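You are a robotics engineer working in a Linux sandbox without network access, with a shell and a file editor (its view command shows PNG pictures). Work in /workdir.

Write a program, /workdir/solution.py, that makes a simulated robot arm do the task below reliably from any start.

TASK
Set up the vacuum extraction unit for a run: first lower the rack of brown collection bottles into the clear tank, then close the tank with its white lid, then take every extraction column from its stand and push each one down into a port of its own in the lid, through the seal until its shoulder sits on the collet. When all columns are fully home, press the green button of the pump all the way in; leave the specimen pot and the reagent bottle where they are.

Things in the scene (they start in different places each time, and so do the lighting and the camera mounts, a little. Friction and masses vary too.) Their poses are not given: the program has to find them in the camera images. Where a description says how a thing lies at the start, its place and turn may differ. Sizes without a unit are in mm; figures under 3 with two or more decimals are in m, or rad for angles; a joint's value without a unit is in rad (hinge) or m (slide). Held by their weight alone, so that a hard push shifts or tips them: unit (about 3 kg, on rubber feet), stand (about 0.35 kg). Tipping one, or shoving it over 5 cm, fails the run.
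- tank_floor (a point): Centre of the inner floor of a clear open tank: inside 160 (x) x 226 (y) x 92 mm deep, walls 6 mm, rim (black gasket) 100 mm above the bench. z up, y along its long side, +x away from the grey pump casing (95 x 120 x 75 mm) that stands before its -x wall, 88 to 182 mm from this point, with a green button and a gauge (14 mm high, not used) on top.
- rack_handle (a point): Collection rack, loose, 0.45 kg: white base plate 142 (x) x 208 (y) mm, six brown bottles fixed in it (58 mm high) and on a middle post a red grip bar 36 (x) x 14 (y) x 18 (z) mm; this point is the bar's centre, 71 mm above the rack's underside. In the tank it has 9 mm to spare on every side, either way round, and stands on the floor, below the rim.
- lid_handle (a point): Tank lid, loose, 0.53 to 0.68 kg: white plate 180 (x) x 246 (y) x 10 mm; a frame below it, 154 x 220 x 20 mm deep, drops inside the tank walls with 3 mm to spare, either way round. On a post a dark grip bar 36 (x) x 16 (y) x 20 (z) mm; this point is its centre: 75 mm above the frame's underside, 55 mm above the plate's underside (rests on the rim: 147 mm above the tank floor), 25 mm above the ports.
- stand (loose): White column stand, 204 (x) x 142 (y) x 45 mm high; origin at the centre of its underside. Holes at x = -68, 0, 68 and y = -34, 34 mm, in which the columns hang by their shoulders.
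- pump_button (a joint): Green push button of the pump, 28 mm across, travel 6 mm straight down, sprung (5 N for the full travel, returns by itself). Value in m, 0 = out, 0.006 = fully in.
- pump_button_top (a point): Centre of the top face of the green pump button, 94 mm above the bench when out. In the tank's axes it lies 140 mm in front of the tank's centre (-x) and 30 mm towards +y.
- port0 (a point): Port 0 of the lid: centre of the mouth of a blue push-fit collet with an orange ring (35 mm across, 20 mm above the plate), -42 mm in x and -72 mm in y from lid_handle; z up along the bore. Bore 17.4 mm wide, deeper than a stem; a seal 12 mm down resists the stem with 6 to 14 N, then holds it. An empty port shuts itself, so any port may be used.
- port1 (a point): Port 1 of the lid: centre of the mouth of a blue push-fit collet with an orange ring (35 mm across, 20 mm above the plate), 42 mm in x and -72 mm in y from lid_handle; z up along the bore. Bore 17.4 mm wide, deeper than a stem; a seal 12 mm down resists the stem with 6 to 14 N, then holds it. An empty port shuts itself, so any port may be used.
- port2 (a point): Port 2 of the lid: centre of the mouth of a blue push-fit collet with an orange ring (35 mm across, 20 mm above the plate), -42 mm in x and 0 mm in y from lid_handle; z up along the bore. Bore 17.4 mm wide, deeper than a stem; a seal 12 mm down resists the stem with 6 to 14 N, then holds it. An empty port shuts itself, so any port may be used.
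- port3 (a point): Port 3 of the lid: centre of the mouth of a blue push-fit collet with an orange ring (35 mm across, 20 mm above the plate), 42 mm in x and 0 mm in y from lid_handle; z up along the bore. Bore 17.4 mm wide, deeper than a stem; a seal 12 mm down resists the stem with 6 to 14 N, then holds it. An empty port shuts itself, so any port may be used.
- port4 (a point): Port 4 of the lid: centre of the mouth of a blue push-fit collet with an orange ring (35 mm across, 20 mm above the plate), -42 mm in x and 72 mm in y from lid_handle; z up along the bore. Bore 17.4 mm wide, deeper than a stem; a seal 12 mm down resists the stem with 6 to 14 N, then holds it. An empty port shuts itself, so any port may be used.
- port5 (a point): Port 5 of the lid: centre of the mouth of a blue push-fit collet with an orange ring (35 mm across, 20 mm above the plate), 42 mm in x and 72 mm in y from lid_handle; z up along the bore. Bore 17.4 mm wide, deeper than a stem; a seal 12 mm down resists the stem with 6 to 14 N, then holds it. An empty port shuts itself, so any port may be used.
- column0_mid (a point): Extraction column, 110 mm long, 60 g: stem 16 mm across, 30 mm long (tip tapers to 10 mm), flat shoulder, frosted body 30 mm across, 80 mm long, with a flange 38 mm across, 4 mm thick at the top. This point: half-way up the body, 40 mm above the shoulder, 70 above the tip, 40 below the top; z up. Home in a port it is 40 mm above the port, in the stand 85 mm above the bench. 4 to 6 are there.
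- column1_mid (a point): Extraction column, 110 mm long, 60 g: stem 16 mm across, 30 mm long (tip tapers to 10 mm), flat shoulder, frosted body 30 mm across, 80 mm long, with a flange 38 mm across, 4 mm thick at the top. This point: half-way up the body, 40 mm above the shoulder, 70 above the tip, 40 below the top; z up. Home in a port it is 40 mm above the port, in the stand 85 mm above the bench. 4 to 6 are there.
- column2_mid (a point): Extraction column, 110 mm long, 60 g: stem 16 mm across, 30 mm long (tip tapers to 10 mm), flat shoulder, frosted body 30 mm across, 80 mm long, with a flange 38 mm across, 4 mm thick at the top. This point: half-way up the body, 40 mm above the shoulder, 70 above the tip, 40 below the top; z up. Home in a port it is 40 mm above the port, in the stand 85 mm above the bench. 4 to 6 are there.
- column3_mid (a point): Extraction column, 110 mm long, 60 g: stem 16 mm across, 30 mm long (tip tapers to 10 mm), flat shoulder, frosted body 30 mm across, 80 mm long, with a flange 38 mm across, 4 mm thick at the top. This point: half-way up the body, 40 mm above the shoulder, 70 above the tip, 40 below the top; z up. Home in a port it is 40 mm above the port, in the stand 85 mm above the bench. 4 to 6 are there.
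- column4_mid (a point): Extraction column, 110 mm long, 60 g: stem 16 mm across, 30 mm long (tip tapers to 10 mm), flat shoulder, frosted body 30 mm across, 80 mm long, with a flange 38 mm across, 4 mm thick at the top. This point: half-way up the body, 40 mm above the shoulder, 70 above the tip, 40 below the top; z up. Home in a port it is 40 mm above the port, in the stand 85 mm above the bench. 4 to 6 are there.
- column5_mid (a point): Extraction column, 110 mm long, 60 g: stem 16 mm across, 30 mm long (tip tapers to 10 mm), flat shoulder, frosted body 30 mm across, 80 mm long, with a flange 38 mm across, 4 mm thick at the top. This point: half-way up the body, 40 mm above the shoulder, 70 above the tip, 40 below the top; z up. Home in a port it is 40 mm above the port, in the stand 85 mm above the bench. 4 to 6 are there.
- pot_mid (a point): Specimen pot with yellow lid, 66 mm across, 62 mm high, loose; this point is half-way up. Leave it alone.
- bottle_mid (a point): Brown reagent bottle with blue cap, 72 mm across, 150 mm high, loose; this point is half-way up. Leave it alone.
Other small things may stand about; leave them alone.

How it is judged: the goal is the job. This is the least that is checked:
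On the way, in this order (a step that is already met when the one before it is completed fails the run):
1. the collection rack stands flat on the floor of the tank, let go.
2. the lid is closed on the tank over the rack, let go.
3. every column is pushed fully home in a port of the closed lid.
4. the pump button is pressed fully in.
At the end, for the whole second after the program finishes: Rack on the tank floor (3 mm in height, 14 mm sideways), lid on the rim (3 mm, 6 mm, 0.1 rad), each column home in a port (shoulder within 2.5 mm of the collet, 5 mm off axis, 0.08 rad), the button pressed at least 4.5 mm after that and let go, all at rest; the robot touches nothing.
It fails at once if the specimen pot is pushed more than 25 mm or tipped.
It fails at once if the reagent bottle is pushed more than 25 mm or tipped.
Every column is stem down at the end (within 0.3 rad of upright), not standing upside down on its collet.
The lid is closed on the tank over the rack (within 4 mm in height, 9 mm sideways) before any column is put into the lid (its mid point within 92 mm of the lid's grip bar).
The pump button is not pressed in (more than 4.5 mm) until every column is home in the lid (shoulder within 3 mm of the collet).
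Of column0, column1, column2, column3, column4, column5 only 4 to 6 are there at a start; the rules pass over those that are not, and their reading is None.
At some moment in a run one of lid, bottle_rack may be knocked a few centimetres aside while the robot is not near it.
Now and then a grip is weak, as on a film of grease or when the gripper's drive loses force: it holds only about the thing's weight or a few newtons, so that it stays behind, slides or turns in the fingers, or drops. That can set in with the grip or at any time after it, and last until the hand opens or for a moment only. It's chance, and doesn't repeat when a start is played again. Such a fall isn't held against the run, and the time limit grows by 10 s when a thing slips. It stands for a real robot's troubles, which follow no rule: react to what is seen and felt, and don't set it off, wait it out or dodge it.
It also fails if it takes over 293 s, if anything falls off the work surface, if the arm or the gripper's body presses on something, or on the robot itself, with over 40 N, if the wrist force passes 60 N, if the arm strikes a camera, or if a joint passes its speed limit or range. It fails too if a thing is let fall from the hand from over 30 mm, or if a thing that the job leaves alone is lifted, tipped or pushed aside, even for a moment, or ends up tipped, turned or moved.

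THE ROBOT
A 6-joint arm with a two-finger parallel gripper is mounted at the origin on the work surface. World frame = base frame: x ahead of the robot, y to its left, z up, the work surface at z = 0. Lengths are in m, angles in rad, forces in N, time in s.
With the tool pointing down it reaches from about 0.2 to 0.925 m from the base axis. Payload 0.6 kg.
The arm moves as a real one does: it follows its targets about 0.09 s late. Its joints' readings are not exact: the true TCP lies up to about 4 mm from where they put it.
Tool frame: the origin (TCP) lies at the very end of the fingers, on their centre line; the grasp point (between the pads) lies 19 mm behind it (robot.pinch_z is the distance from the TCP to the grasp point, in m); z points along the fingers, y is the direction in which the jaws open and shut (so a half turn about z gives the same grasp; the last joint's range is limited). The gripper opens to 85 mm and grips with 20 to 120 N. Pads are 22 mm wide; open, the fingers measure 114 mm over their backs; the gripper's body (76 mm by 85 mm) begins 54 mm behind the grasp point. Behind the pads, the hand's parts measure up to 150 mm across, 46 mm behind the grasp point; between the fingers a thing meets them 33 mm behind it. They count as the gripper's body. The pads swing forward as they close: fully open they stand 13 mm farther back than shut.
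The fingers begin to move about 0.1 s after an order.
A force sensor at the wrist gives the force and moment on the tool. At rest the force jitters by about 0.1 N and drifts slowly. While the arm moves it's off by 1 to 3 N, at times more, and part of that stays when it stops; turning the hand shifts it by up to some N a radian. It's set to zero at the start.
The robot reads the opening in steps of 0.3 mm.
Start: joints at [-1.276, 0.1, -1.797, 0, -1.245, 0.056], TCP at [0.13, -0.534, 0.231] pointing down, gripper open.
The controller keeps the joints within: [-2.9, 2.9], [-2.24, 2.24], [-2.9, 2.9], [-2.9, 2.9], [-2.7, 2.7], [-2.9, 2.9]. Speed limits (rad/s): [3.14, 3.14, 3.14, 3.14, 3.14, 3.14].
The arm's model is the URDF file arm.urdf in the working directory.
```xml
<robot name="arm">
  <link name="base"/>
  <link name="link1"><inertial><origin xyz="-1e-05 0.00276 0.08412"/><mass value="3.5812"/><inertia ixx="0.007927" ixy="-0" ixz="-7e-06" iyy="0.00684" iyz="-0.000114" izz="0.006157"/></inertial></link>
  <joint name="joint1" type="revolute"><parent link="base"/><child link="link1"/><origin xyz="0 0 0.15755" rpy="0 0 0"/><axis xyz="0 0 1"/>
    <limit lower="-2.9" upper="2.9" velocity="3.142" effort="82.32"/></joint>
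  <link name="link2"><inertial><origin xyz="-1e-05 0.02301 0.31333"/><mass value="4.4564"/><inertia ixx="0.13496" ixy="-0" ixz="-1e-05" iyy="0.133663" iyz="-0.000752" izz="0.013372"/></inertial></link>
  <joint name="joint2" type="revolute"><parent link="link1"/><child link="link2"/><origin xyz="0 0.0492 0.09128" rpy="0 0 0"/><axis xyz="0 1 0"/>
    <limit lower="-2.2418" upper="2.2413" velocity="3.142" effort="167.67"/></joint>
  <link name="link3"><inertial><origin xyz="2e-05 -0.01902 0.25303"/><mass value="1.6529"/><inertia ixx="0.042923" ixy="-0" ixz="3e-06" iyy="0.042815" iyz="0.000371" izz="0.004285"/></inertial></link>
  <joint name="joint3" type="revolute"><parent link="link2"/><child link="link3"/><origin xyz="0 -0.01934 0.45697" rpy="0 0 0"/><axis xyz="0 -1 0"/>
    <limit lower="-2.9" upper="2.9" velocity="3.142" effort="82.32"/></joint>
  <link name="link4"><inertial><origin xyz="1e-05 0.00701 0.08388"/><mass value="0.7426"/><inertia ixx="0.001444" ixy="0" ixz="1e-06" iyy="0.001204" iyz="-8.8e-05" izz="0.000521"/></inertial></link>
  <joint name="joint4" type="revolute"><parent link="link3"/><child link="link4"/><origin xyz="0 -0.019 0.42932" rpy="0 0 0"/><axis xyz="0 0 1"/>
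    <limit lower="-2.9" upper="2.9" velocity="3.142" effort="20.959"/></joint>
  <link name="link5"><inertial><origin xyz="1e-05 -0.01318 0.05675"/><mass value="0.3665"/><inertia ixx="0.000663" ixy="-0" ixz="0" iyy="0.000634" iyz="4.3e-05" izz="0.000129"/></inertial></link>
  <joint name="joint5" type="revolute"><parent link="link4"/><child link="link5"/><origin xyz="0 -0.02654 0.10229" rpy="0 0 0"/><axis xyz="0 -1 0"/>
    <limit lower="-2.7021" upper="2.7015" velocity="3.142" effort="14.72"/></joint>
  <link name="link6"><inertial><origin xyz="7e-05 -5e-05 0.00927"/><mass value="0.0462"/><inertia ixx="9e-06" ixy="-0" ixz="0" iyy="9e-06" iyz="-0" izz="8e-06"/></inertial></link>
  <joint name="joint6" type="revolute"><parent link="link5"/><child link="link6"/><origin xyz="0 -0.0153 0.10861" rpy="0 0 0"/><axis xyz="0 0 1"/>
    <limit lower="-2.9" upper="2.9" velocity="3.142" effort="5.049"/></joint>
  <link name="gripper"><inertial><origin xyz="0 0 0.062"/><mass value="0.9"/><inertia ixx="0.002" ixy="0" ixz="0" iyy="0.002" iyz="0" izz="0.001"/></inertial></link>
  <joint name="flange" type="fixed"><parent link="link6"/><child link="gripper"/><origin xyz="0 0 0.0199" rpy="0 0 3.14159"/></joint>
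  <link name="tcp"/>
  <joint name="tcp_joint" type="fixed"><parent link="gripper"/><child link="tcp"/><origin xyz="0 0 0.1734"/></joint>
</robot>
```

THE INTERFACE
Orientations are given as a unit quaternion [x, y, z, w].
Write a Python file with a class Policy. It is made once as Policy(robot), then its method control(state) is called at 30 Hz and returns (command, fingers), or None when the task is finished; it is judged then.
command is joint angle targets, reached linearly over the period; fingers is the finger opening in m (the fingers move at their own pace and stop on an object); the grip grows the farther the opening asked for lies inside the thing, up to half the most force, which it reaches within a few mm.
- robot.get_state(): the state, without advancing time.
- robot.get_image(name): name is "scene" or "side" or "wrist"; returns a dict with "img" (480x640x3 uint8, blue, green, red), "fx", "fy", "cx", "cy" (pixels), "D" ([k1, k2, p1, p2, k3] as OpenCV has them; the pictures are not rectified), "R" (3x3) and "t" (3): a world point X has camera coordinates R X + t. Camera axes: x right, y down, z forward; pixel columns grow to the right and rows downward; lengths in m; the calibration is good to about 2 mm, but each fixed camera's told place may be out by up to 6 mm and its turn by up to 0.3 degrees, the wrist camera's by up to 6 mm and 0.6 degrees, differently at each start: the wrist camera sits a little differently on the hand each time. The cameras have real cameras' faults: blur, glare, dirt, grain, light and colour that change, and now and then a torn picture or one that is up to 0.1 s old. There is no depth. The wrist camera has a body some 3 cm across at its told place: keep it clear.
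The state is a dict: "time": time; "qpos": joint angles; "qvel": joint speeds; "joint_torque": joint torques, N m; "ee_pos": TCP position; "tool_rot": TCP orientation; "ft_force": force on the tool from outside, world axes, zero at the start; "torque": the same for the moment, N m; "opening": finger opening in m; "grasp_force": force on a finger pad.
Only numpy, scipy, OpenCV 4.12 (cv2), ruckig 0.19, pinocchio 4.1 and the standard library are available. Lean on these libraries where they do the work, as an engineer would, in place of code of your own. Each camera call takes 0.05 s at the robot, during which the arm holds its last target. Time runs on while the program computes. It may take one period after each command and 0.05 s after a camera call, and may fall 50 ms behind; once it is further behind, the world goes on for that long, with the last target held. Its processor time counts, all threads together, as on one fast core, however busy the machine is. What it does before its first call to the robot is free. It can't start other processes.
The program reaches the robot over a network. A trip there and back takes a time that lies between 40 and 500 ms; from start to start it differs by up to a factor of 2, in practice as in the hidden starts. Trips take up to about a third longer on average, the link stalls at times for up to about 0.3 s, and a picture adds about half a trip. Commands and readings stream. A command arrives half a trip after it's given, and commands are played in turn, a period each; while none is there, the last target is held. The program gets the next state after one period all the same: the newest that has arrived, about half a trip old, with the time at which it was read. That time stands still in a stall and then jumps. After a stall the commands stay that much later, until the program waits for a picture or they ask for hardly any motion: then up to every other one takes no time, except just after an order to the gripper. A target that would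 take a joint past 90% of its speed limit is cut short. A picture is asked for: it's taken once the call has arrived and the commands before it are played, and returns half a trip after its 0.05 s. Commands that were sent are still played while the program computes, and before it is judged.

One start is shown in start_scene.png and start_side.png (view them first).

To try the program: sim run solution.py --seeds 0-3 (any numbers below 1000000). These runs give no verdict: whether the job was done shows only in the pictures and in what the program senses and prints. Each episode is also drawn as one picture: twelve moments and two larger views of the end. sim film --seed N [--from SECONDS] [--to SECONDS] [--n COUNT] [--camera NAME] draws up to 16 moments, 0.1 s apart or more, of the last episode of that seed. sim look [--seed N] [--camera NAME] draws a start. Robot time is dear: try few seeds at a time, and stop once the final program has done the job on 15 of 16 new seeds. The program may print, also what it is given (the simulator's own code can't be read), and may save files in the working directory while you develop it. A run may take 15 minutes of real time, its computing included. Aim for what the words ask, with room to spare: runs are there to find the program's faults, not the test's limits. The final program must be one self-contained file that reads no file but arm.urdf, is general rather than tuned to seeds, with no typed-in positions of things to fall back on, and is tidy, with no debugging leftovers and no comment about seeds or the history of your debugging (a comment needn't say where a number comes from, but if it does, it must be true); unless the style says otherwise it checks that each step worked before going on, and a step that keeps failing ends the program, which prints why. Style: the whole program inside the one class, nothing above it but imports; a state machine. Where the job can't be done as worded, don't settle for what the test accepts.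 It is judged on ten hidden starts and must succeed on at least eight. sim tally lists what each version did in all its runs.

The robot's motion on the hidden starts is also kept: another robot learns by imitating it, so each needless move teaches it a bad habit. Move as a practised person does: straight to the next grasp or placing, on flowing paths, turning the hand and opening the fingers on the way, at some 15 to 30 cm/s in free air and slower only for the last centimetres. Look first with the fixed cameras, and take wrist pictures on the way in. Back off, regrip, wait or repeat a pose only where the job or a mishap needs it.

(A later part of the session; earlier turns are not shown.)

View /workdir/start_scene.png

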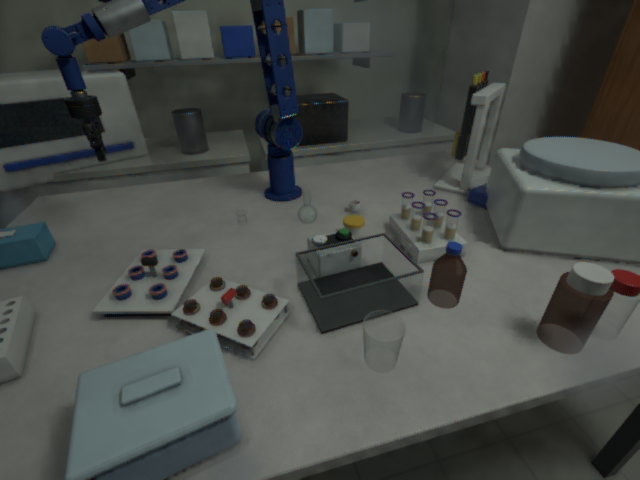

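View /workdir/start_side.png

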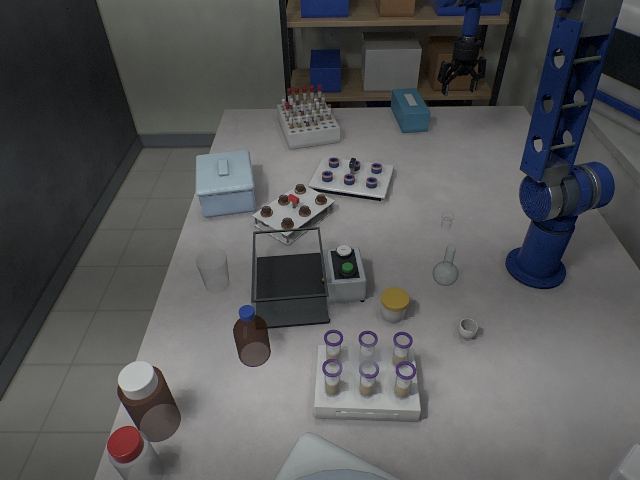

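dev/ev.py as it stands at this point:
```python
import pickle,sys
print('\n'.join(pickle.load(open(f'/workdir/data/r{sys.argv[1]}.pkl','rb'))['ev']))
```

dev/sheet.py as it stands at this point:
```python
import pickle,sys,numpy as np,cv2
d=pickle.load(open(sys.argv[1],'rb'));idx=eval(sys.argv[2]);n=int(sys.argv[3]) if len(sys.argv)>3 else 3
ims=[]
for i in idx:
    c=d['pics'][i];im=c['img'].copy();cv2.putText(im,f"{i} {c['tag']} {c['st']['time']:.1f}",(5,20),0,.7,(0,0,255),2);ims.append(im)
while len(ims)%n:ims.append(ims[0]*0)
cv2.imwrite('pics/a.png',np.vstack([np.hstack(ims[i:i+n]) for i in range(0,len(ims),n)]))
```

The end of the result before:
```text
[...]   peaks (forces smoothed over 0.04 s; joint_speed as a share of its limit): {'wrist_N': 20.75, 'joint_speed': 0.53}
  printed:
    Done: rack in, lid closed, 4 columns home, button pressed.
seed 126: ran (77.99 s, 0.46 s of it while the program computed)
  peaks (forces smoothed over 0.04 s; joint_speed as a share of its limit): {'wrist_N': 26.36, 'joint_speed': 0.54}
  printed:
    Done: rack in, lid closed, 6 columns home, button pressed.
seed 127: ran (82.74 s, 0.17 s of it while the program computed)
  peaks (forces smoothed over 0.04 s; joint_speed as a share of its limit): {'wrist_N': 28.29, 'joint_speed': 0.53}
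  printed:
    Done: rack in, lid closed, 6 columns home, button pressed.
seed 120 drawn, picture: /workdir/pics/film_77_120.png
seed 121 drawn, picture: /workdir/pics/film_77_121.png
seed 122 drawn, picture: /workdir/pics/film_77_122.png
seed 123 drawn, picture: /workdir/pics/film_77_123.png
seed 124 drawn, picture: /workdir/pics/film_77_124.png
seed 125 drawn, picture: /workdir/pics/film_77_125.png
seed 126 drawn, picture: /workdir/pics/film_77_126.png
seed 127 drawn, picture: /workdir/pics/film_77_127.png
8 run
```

```bash
cd /workdir && cat > dev/end.py <<'E'
import cv2,sys,glob,numpy as np,os
ims=[]
for s in sys.argv[1:]:
    f=max(glob.glob(f'pics/film_*_{s}.png'),key=os.path.getmtime);im=cv2.imread(f)[675:]
    a=cv2.resize(im[130:400,730:1050],(640,540),interpolation=cv2.INTER_CUBIC);a=np.hstack([a,cv2.resize(im[:,300:600],(360,540))])
    cv2.putText(a,s,(5,30),0,1,(0,0,255),2);ims.append(a)
cv2.imwrite('pics/a.png',np.vstack([np.hstack(ims[i:i+2]) for i in range(0,len(ims),2)]))
E
python3 dev/end.py 120 121 122 123 124 125 126 127
```

View /workdir/pics/a.png

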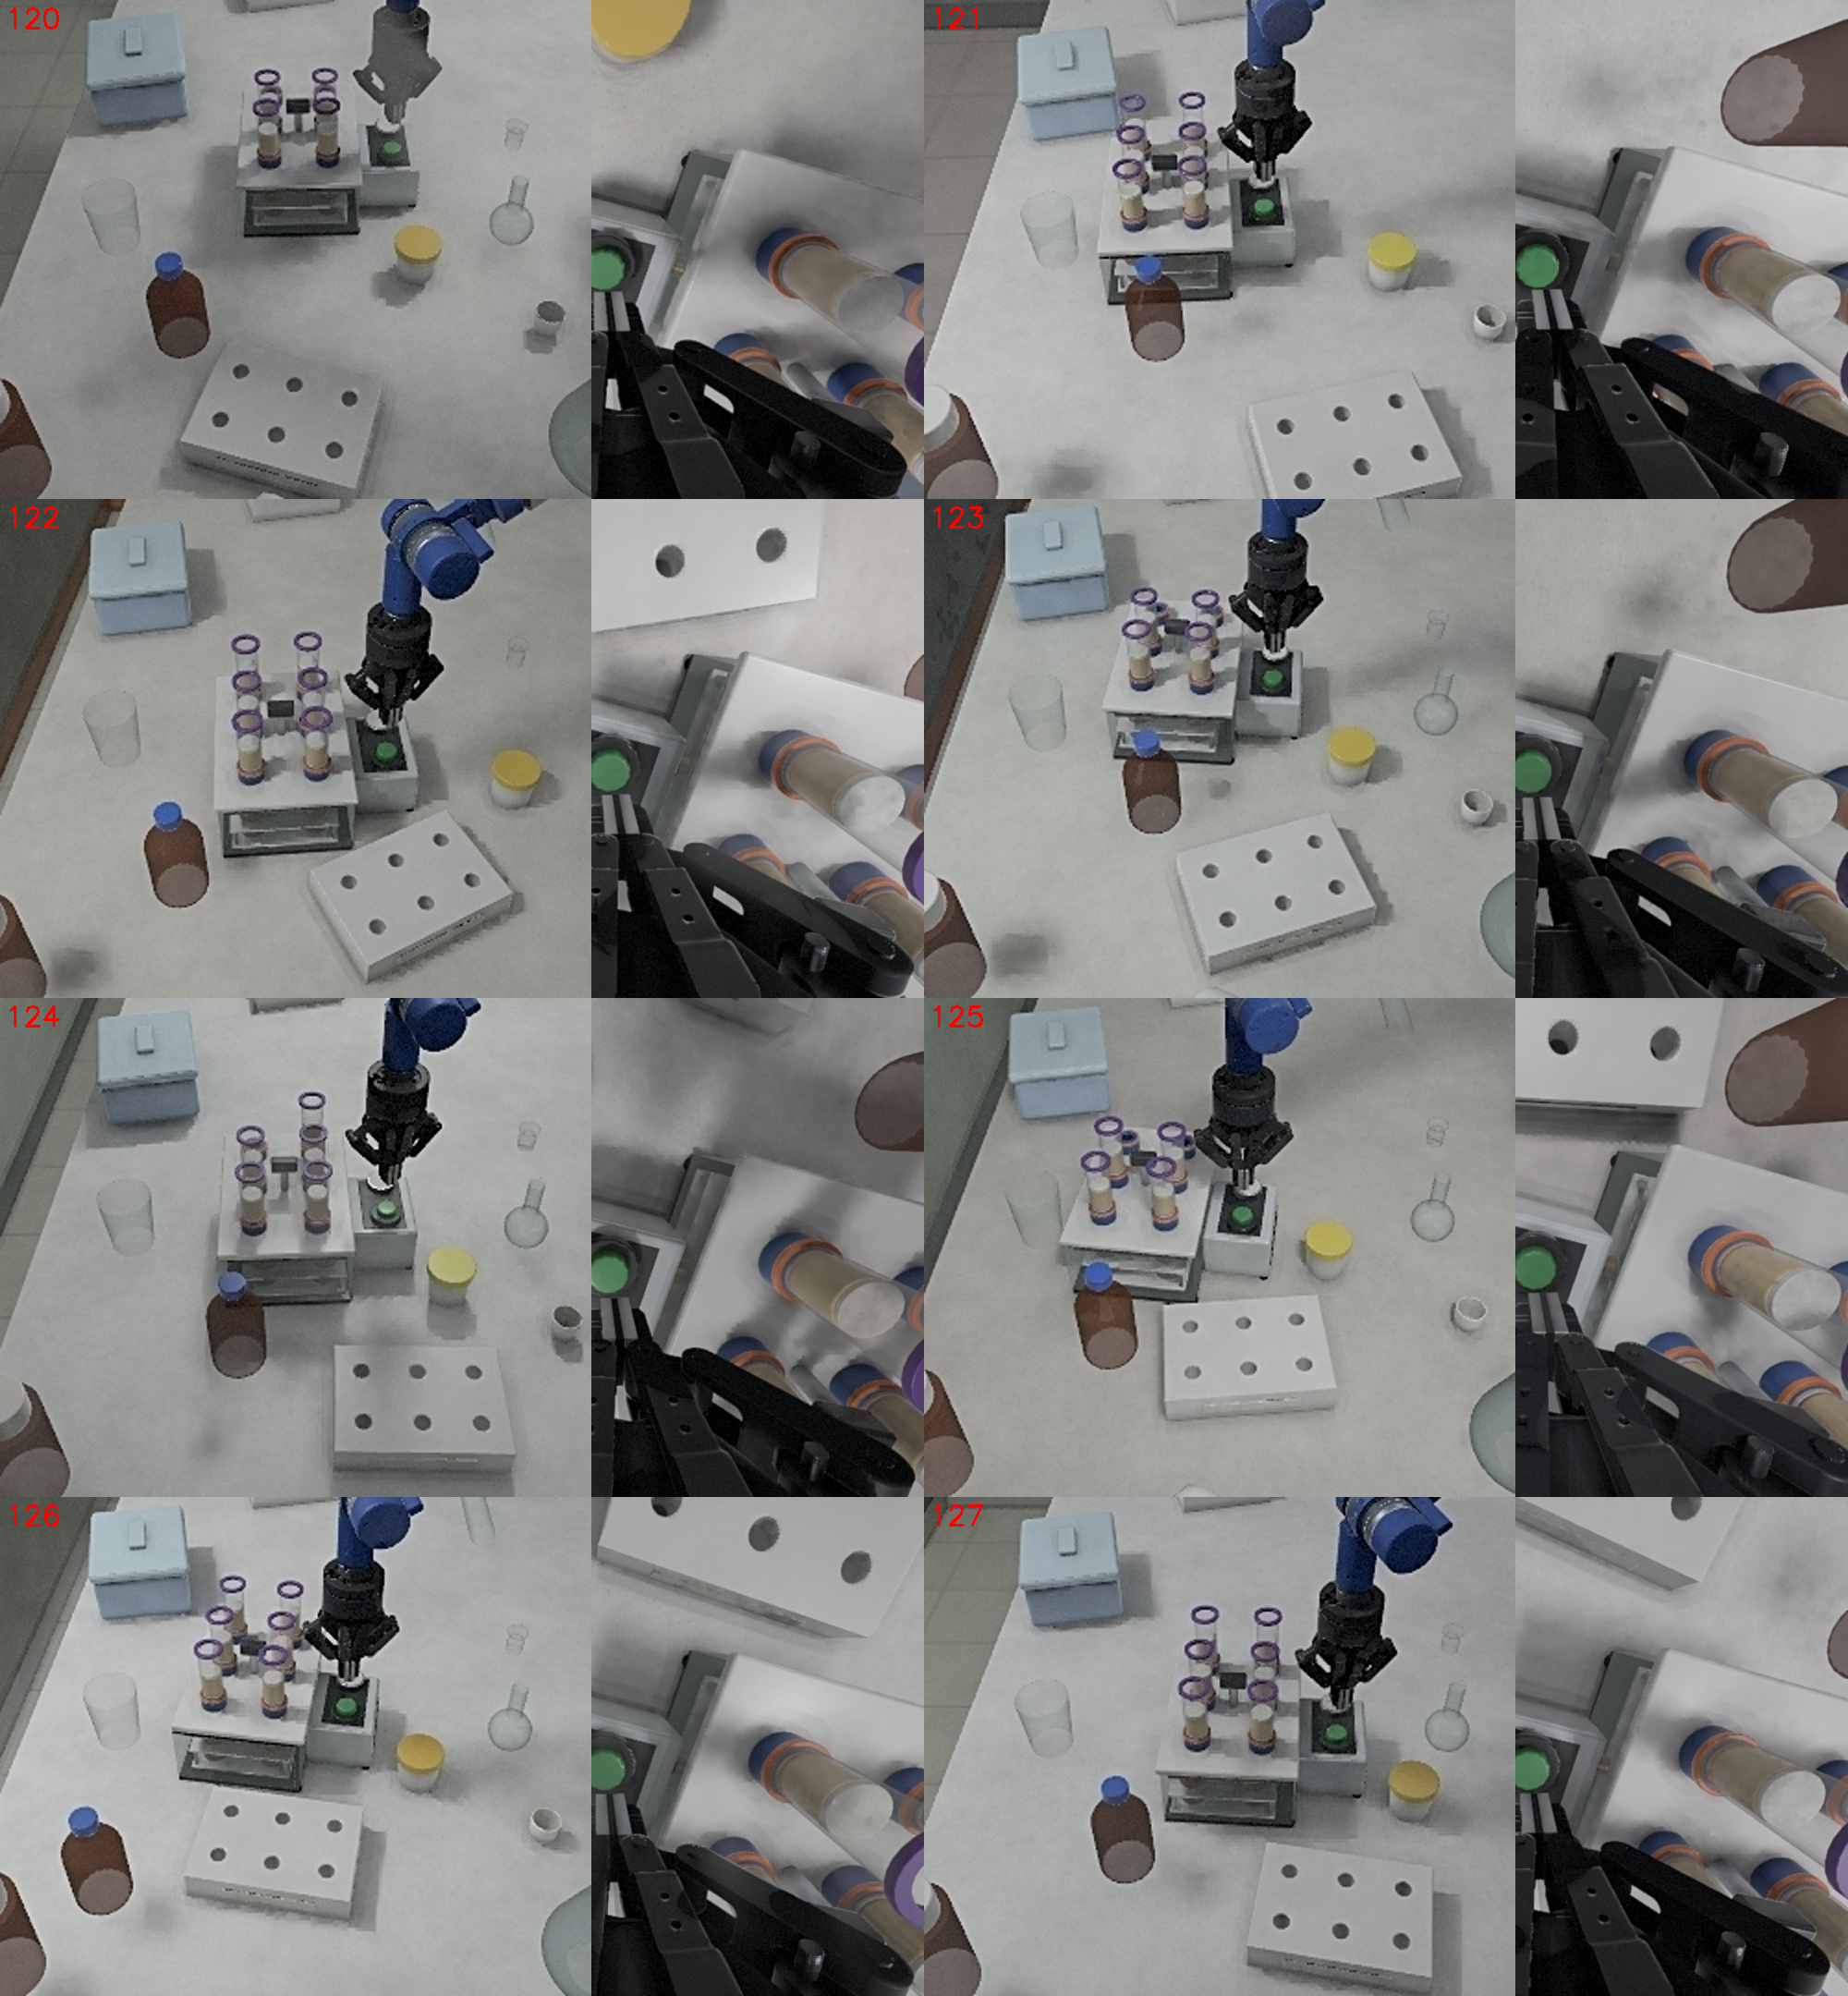

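```bash
cd /workdir && sim run solution.py --seeds 128-135 | grep -v drawn; python3 dev/end.py 128 129 130 131 132 133 134 135; sim tally | tail -6
```

View /workdir/pics/a.png

```text
seed 128: ran (76.63 s, 0.26 s of it while the program computed)
  peaks (forces smoothed over 0.04 s; joint_speed as a share of its limit): {'wrist_N': 23.61, 'joint_speed': 0.52}
  printed:
    Trying carrying the lid again: it slipped out of the fingers.
    Trying column 3 again: it stood proud of its collet.
    Done: rack in, lid closed, 5 columns home, button pressed.
seed 129: ran (71.47 s, 0.41 s of it while the program computed)
  peaks (forces smoothed over 0.04 s; joint_speed as a share of its limit): {'wrist_N': 23.36, 'joint_speed': 0.58}
  printed:
    Done: rack in, lid closed, 5 columns home, button pressed.
seed 130: ran (79.68 s, 0.34 s of it while the program computed)
  peaks (forces smoothed over 0.04 s; joint_speed as a share of its limit): {'wrist_N': 24.82, 'joint_speed': 0.54}
  printed:
    Done: rack in, lid closed, 6 columns home, button pressed.
seed 131: ran (80.29 s, 0.22 s of it while the program computed)
  peaks (forces smoothed over 0.04 s; joint_speed as a share of its limit): {'wrist_N': 22.82, 'joint_speed': 0.53}
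  printed:
    Done: rack in, lid closed, 6 columns home, button pressed.
seed 132: ran (83.61 s, 0.33 s of it while the program computed)
  peaks (forces smoothed over 0.04 s; joint_speed as a share of its limit): {'wrist_N': 24.08, 'joint_speed': 0.55}
  printed:
    Trying carrying the rack again: it slipped out of the fingers.
    Done: rack in, lid closed, 6 columns home, button pressed.
seed 133: ran (72.1 s, 0.41 s of it while the program computed)
  peaks (forces smoothed over 0.04 s; joint_speed as a share of its limit): {'wrist_N': 24.79, 'joint_speed': 0.54}
  printed:
    Done: rack in, lid closed, 5 columns home, button pressed.
seed 134: ran (81.33 s, 0.67 s of it while the program computed)
  peaks (forces smoothed over 0.04 s; joint_speed as a share of its limit): {'wrist_N': 24.52, 'joint_speed': 0.53}
  printed:
    Trying column 4 again: it stood proud of its collet.
    Done: rack in, lid closed, 6 columns home, button pressed.
seed 135: ran (63.57 s, 0.47 s of it while the program computed)
  peaks (forces smoothed over 0.04 s; joint_speed as a share of its limit): {'wrist_N': 21.7, 'joint_speed': 0.55}
  printed:
    Done: rack in, lid closed, 4 columns home, button pressed.
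8 run
version 11, dev/full.py: 4 runs, on seeds 22-25; peak wrist force 15 N, highest fall 17 mm, largest shift of a thing to be left alone 0 mm
version 12, dev/full.py: 8 runs, on seeds 100-107; peak wrist force 29 N, highest fall 61 mm, largest shift of a thing to be left alone 0 mm
version 13, dev/full.py: 6 runs, on seeds 110-115; peak wrist force 28 N, highest fall 93 mm, largest shift of a thing to be left alone 0 mm
version 14, dev/full.py: 2 runs, on seeds 115-116; peak wrist force 28 N, highest fall 0 mm, largest shift of a thing to be left alone 0 mm
version 15, dev/full.py: 3 runs, on seeds 115-117; peak wrist force 29 N, highest fall 0 mm, largest shift of a thing to be left alone 0 mm
version 16, solution.py as it stands: 16 runs, on seeds 120-135; peak wrist force 31 N, highest fall 0 mm, largest shift of a thing to be left alone 0 mm
```

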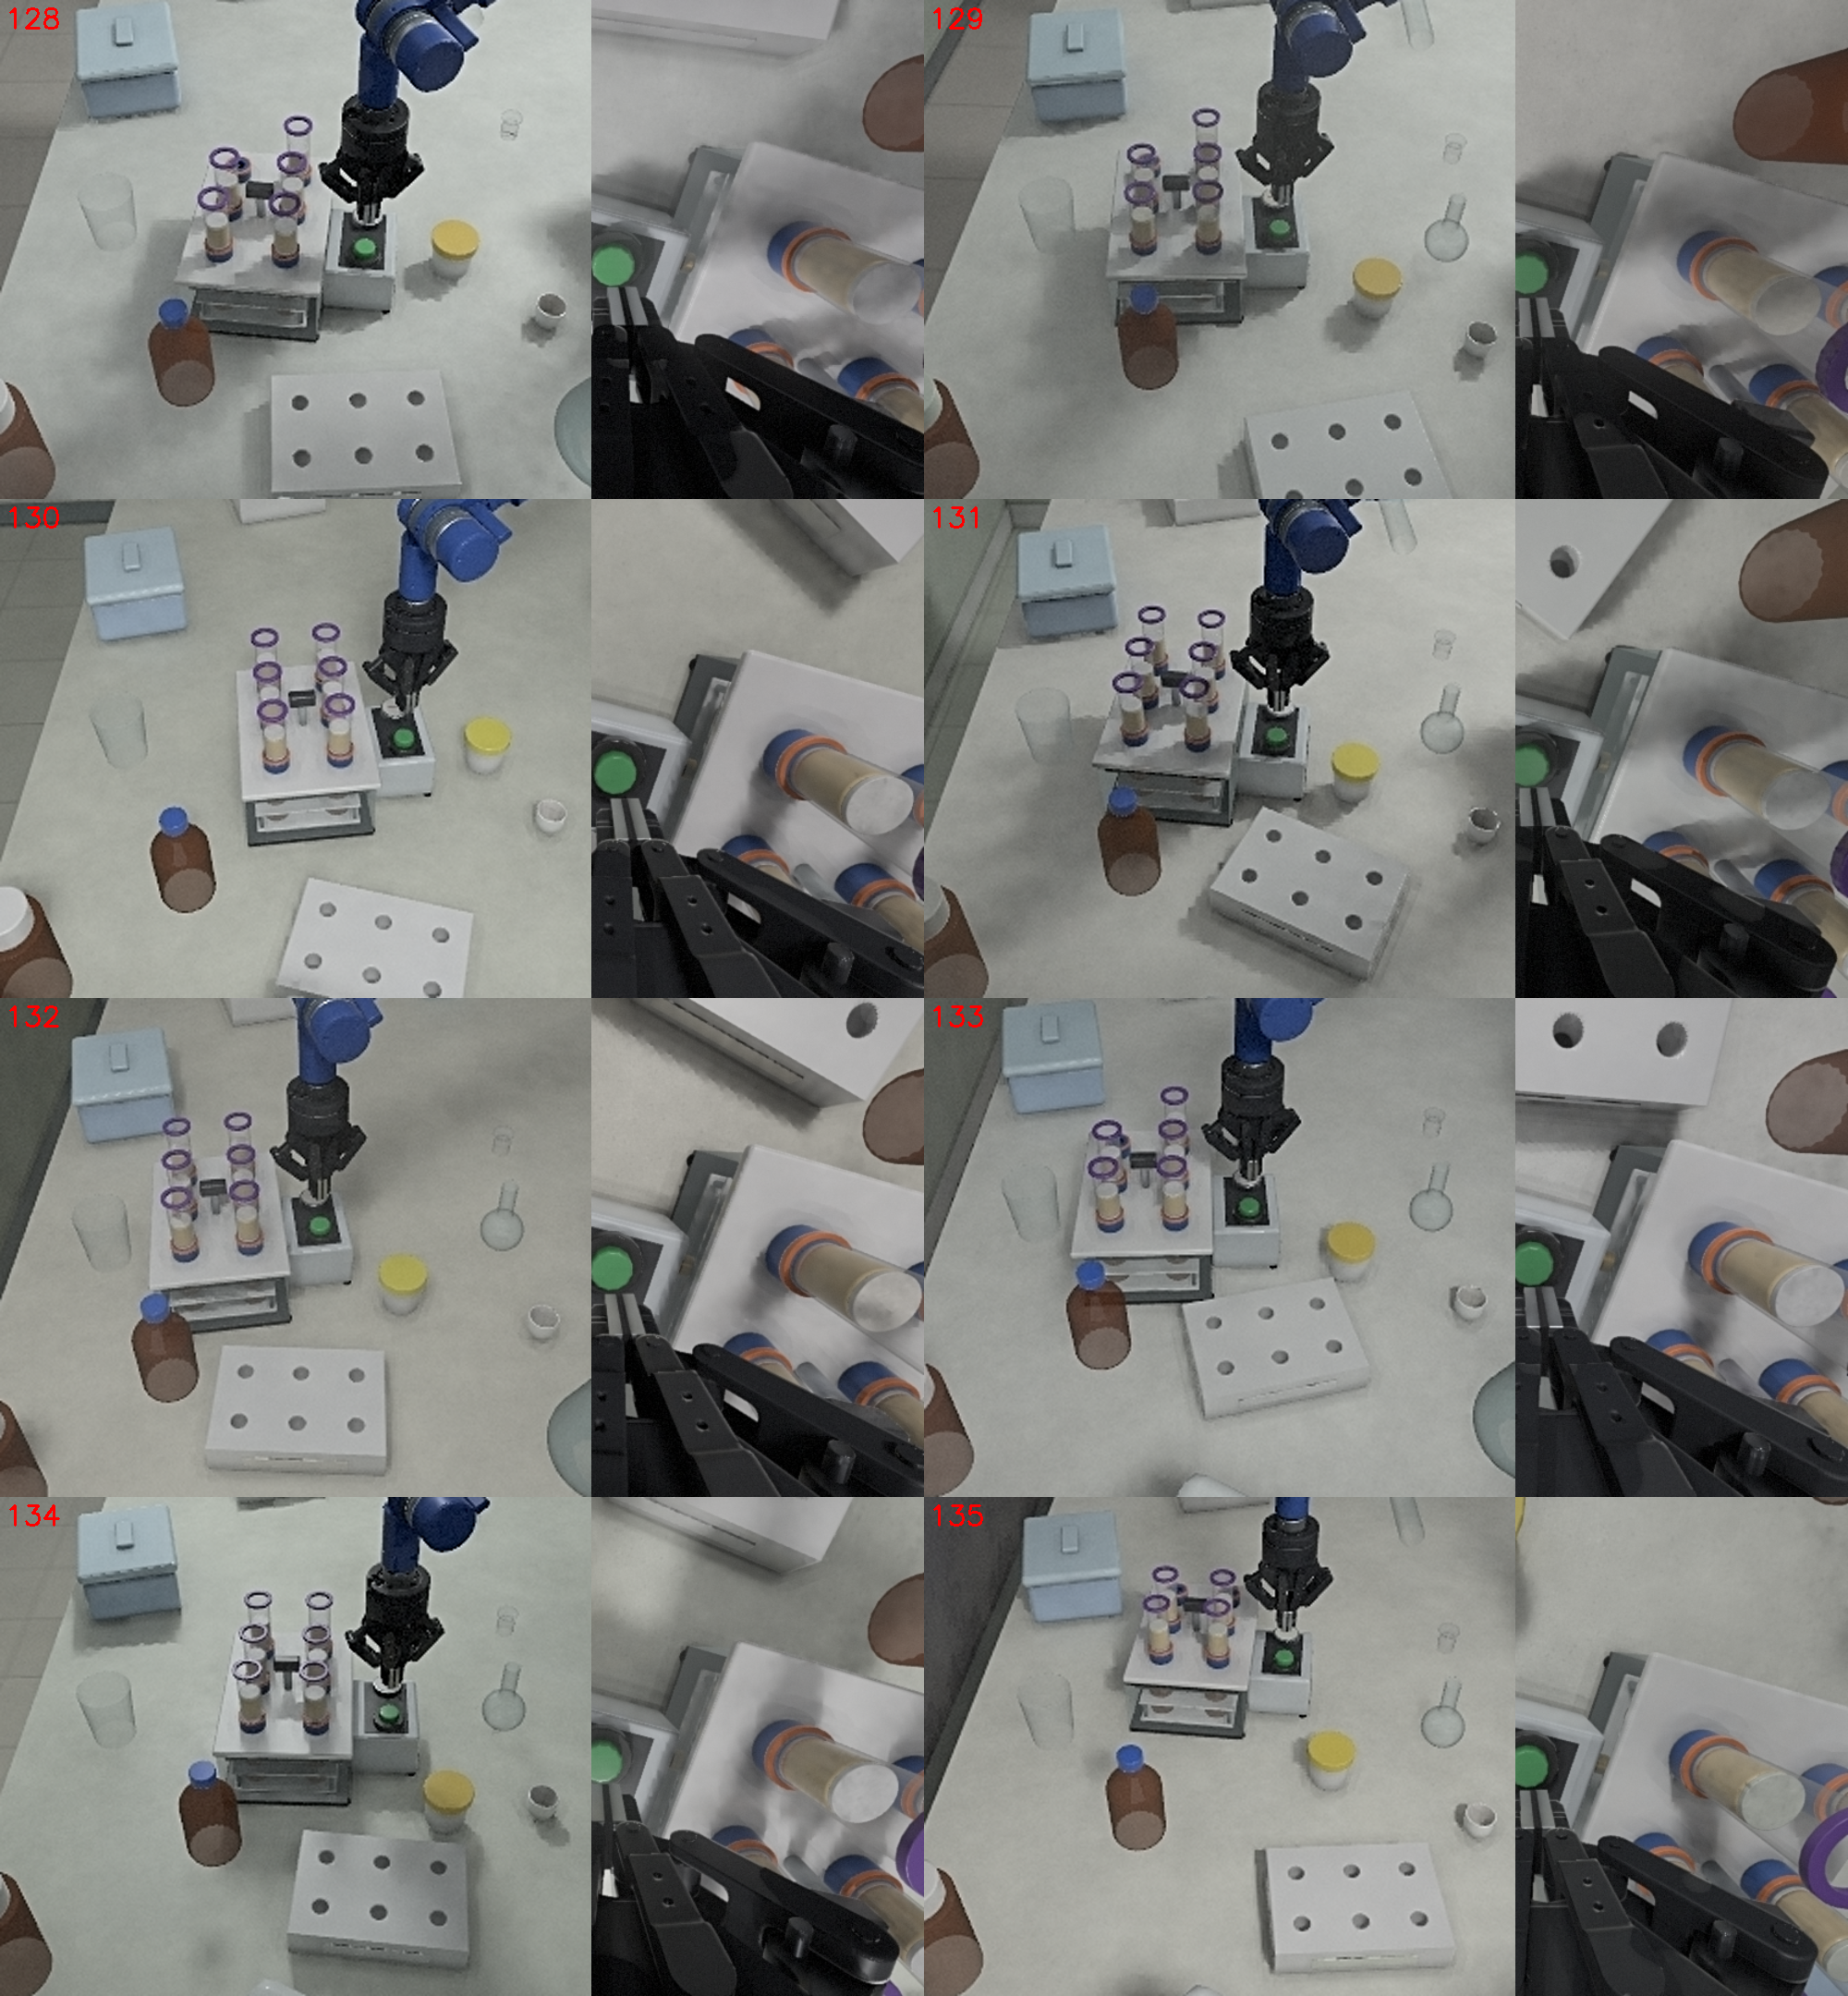

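```bash
cd /workdir && for s in 103 104; do python3 dev/ev.py $s | grep -E "recover_load|RETRY" | cut -c1-120; done; python3 - <<'E'
import re,ast
s=open('solution.py').read();t=ast.parse(s)
print([type(n).__name__ for n in t.body], len(s.splitlines()), max(map(len,s.splitlines())))
for n in set(re.findall(r'def (\w+)',s))|set(re.findall(r'\b([A-Z][A-Z_]{2,})\b',s)):
    if len(re.findall(r'\b'+n+r'\b',s))<2:print('once',n)
E
grep -n -i -E "seed|debug|todo|pickle|imwrite|open\(" solution.py; grep -n "print(" solution.py
```

```text
15.9 > recover_load tcp [ 630.6 -230.5  187.8] F [-0.   0.5 -0.4] open 3.9 g 0
16.0 RETRY carrying the lid it slipped out of the fingers seek_load
5.7 > recover_load tcp [ 610.7 -289.9  124.9] F [-0.3 -0.6 -0. ] open 2.0 g 0
5.7 RETRY carrying the rack it slipped out of the fingers approach_load
19.0 > recover_load tcp [ 389.5 -309.   122.2] F [ 1.   0.1 -0.5] open 3.9 g 0
19.1 RETRY carrying the lid it slipped out of the fingers approach_load
['Import', 'ImportFrom', 'ImportFrom', 'Import', 'Import', 'Import', 'ImportFrom', 'ImportFrom', 'ClassDef'] 1084 119
once CHAIN_APPROX_SIMPLE
once RETR_EXTERNAL
once MORPH_CLOSE
once WARP_INVERSE_MAP
once TCP
once __init__
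92:            print(f"Stopped: {step} failed {self.TRIES} times, last because {reason}.")
94:        print(f"Trying {step} again: {reason}.")
479:        print(f"Done: rack in, lid closed, {len(self.filled)} columns home, button pressed.")
```

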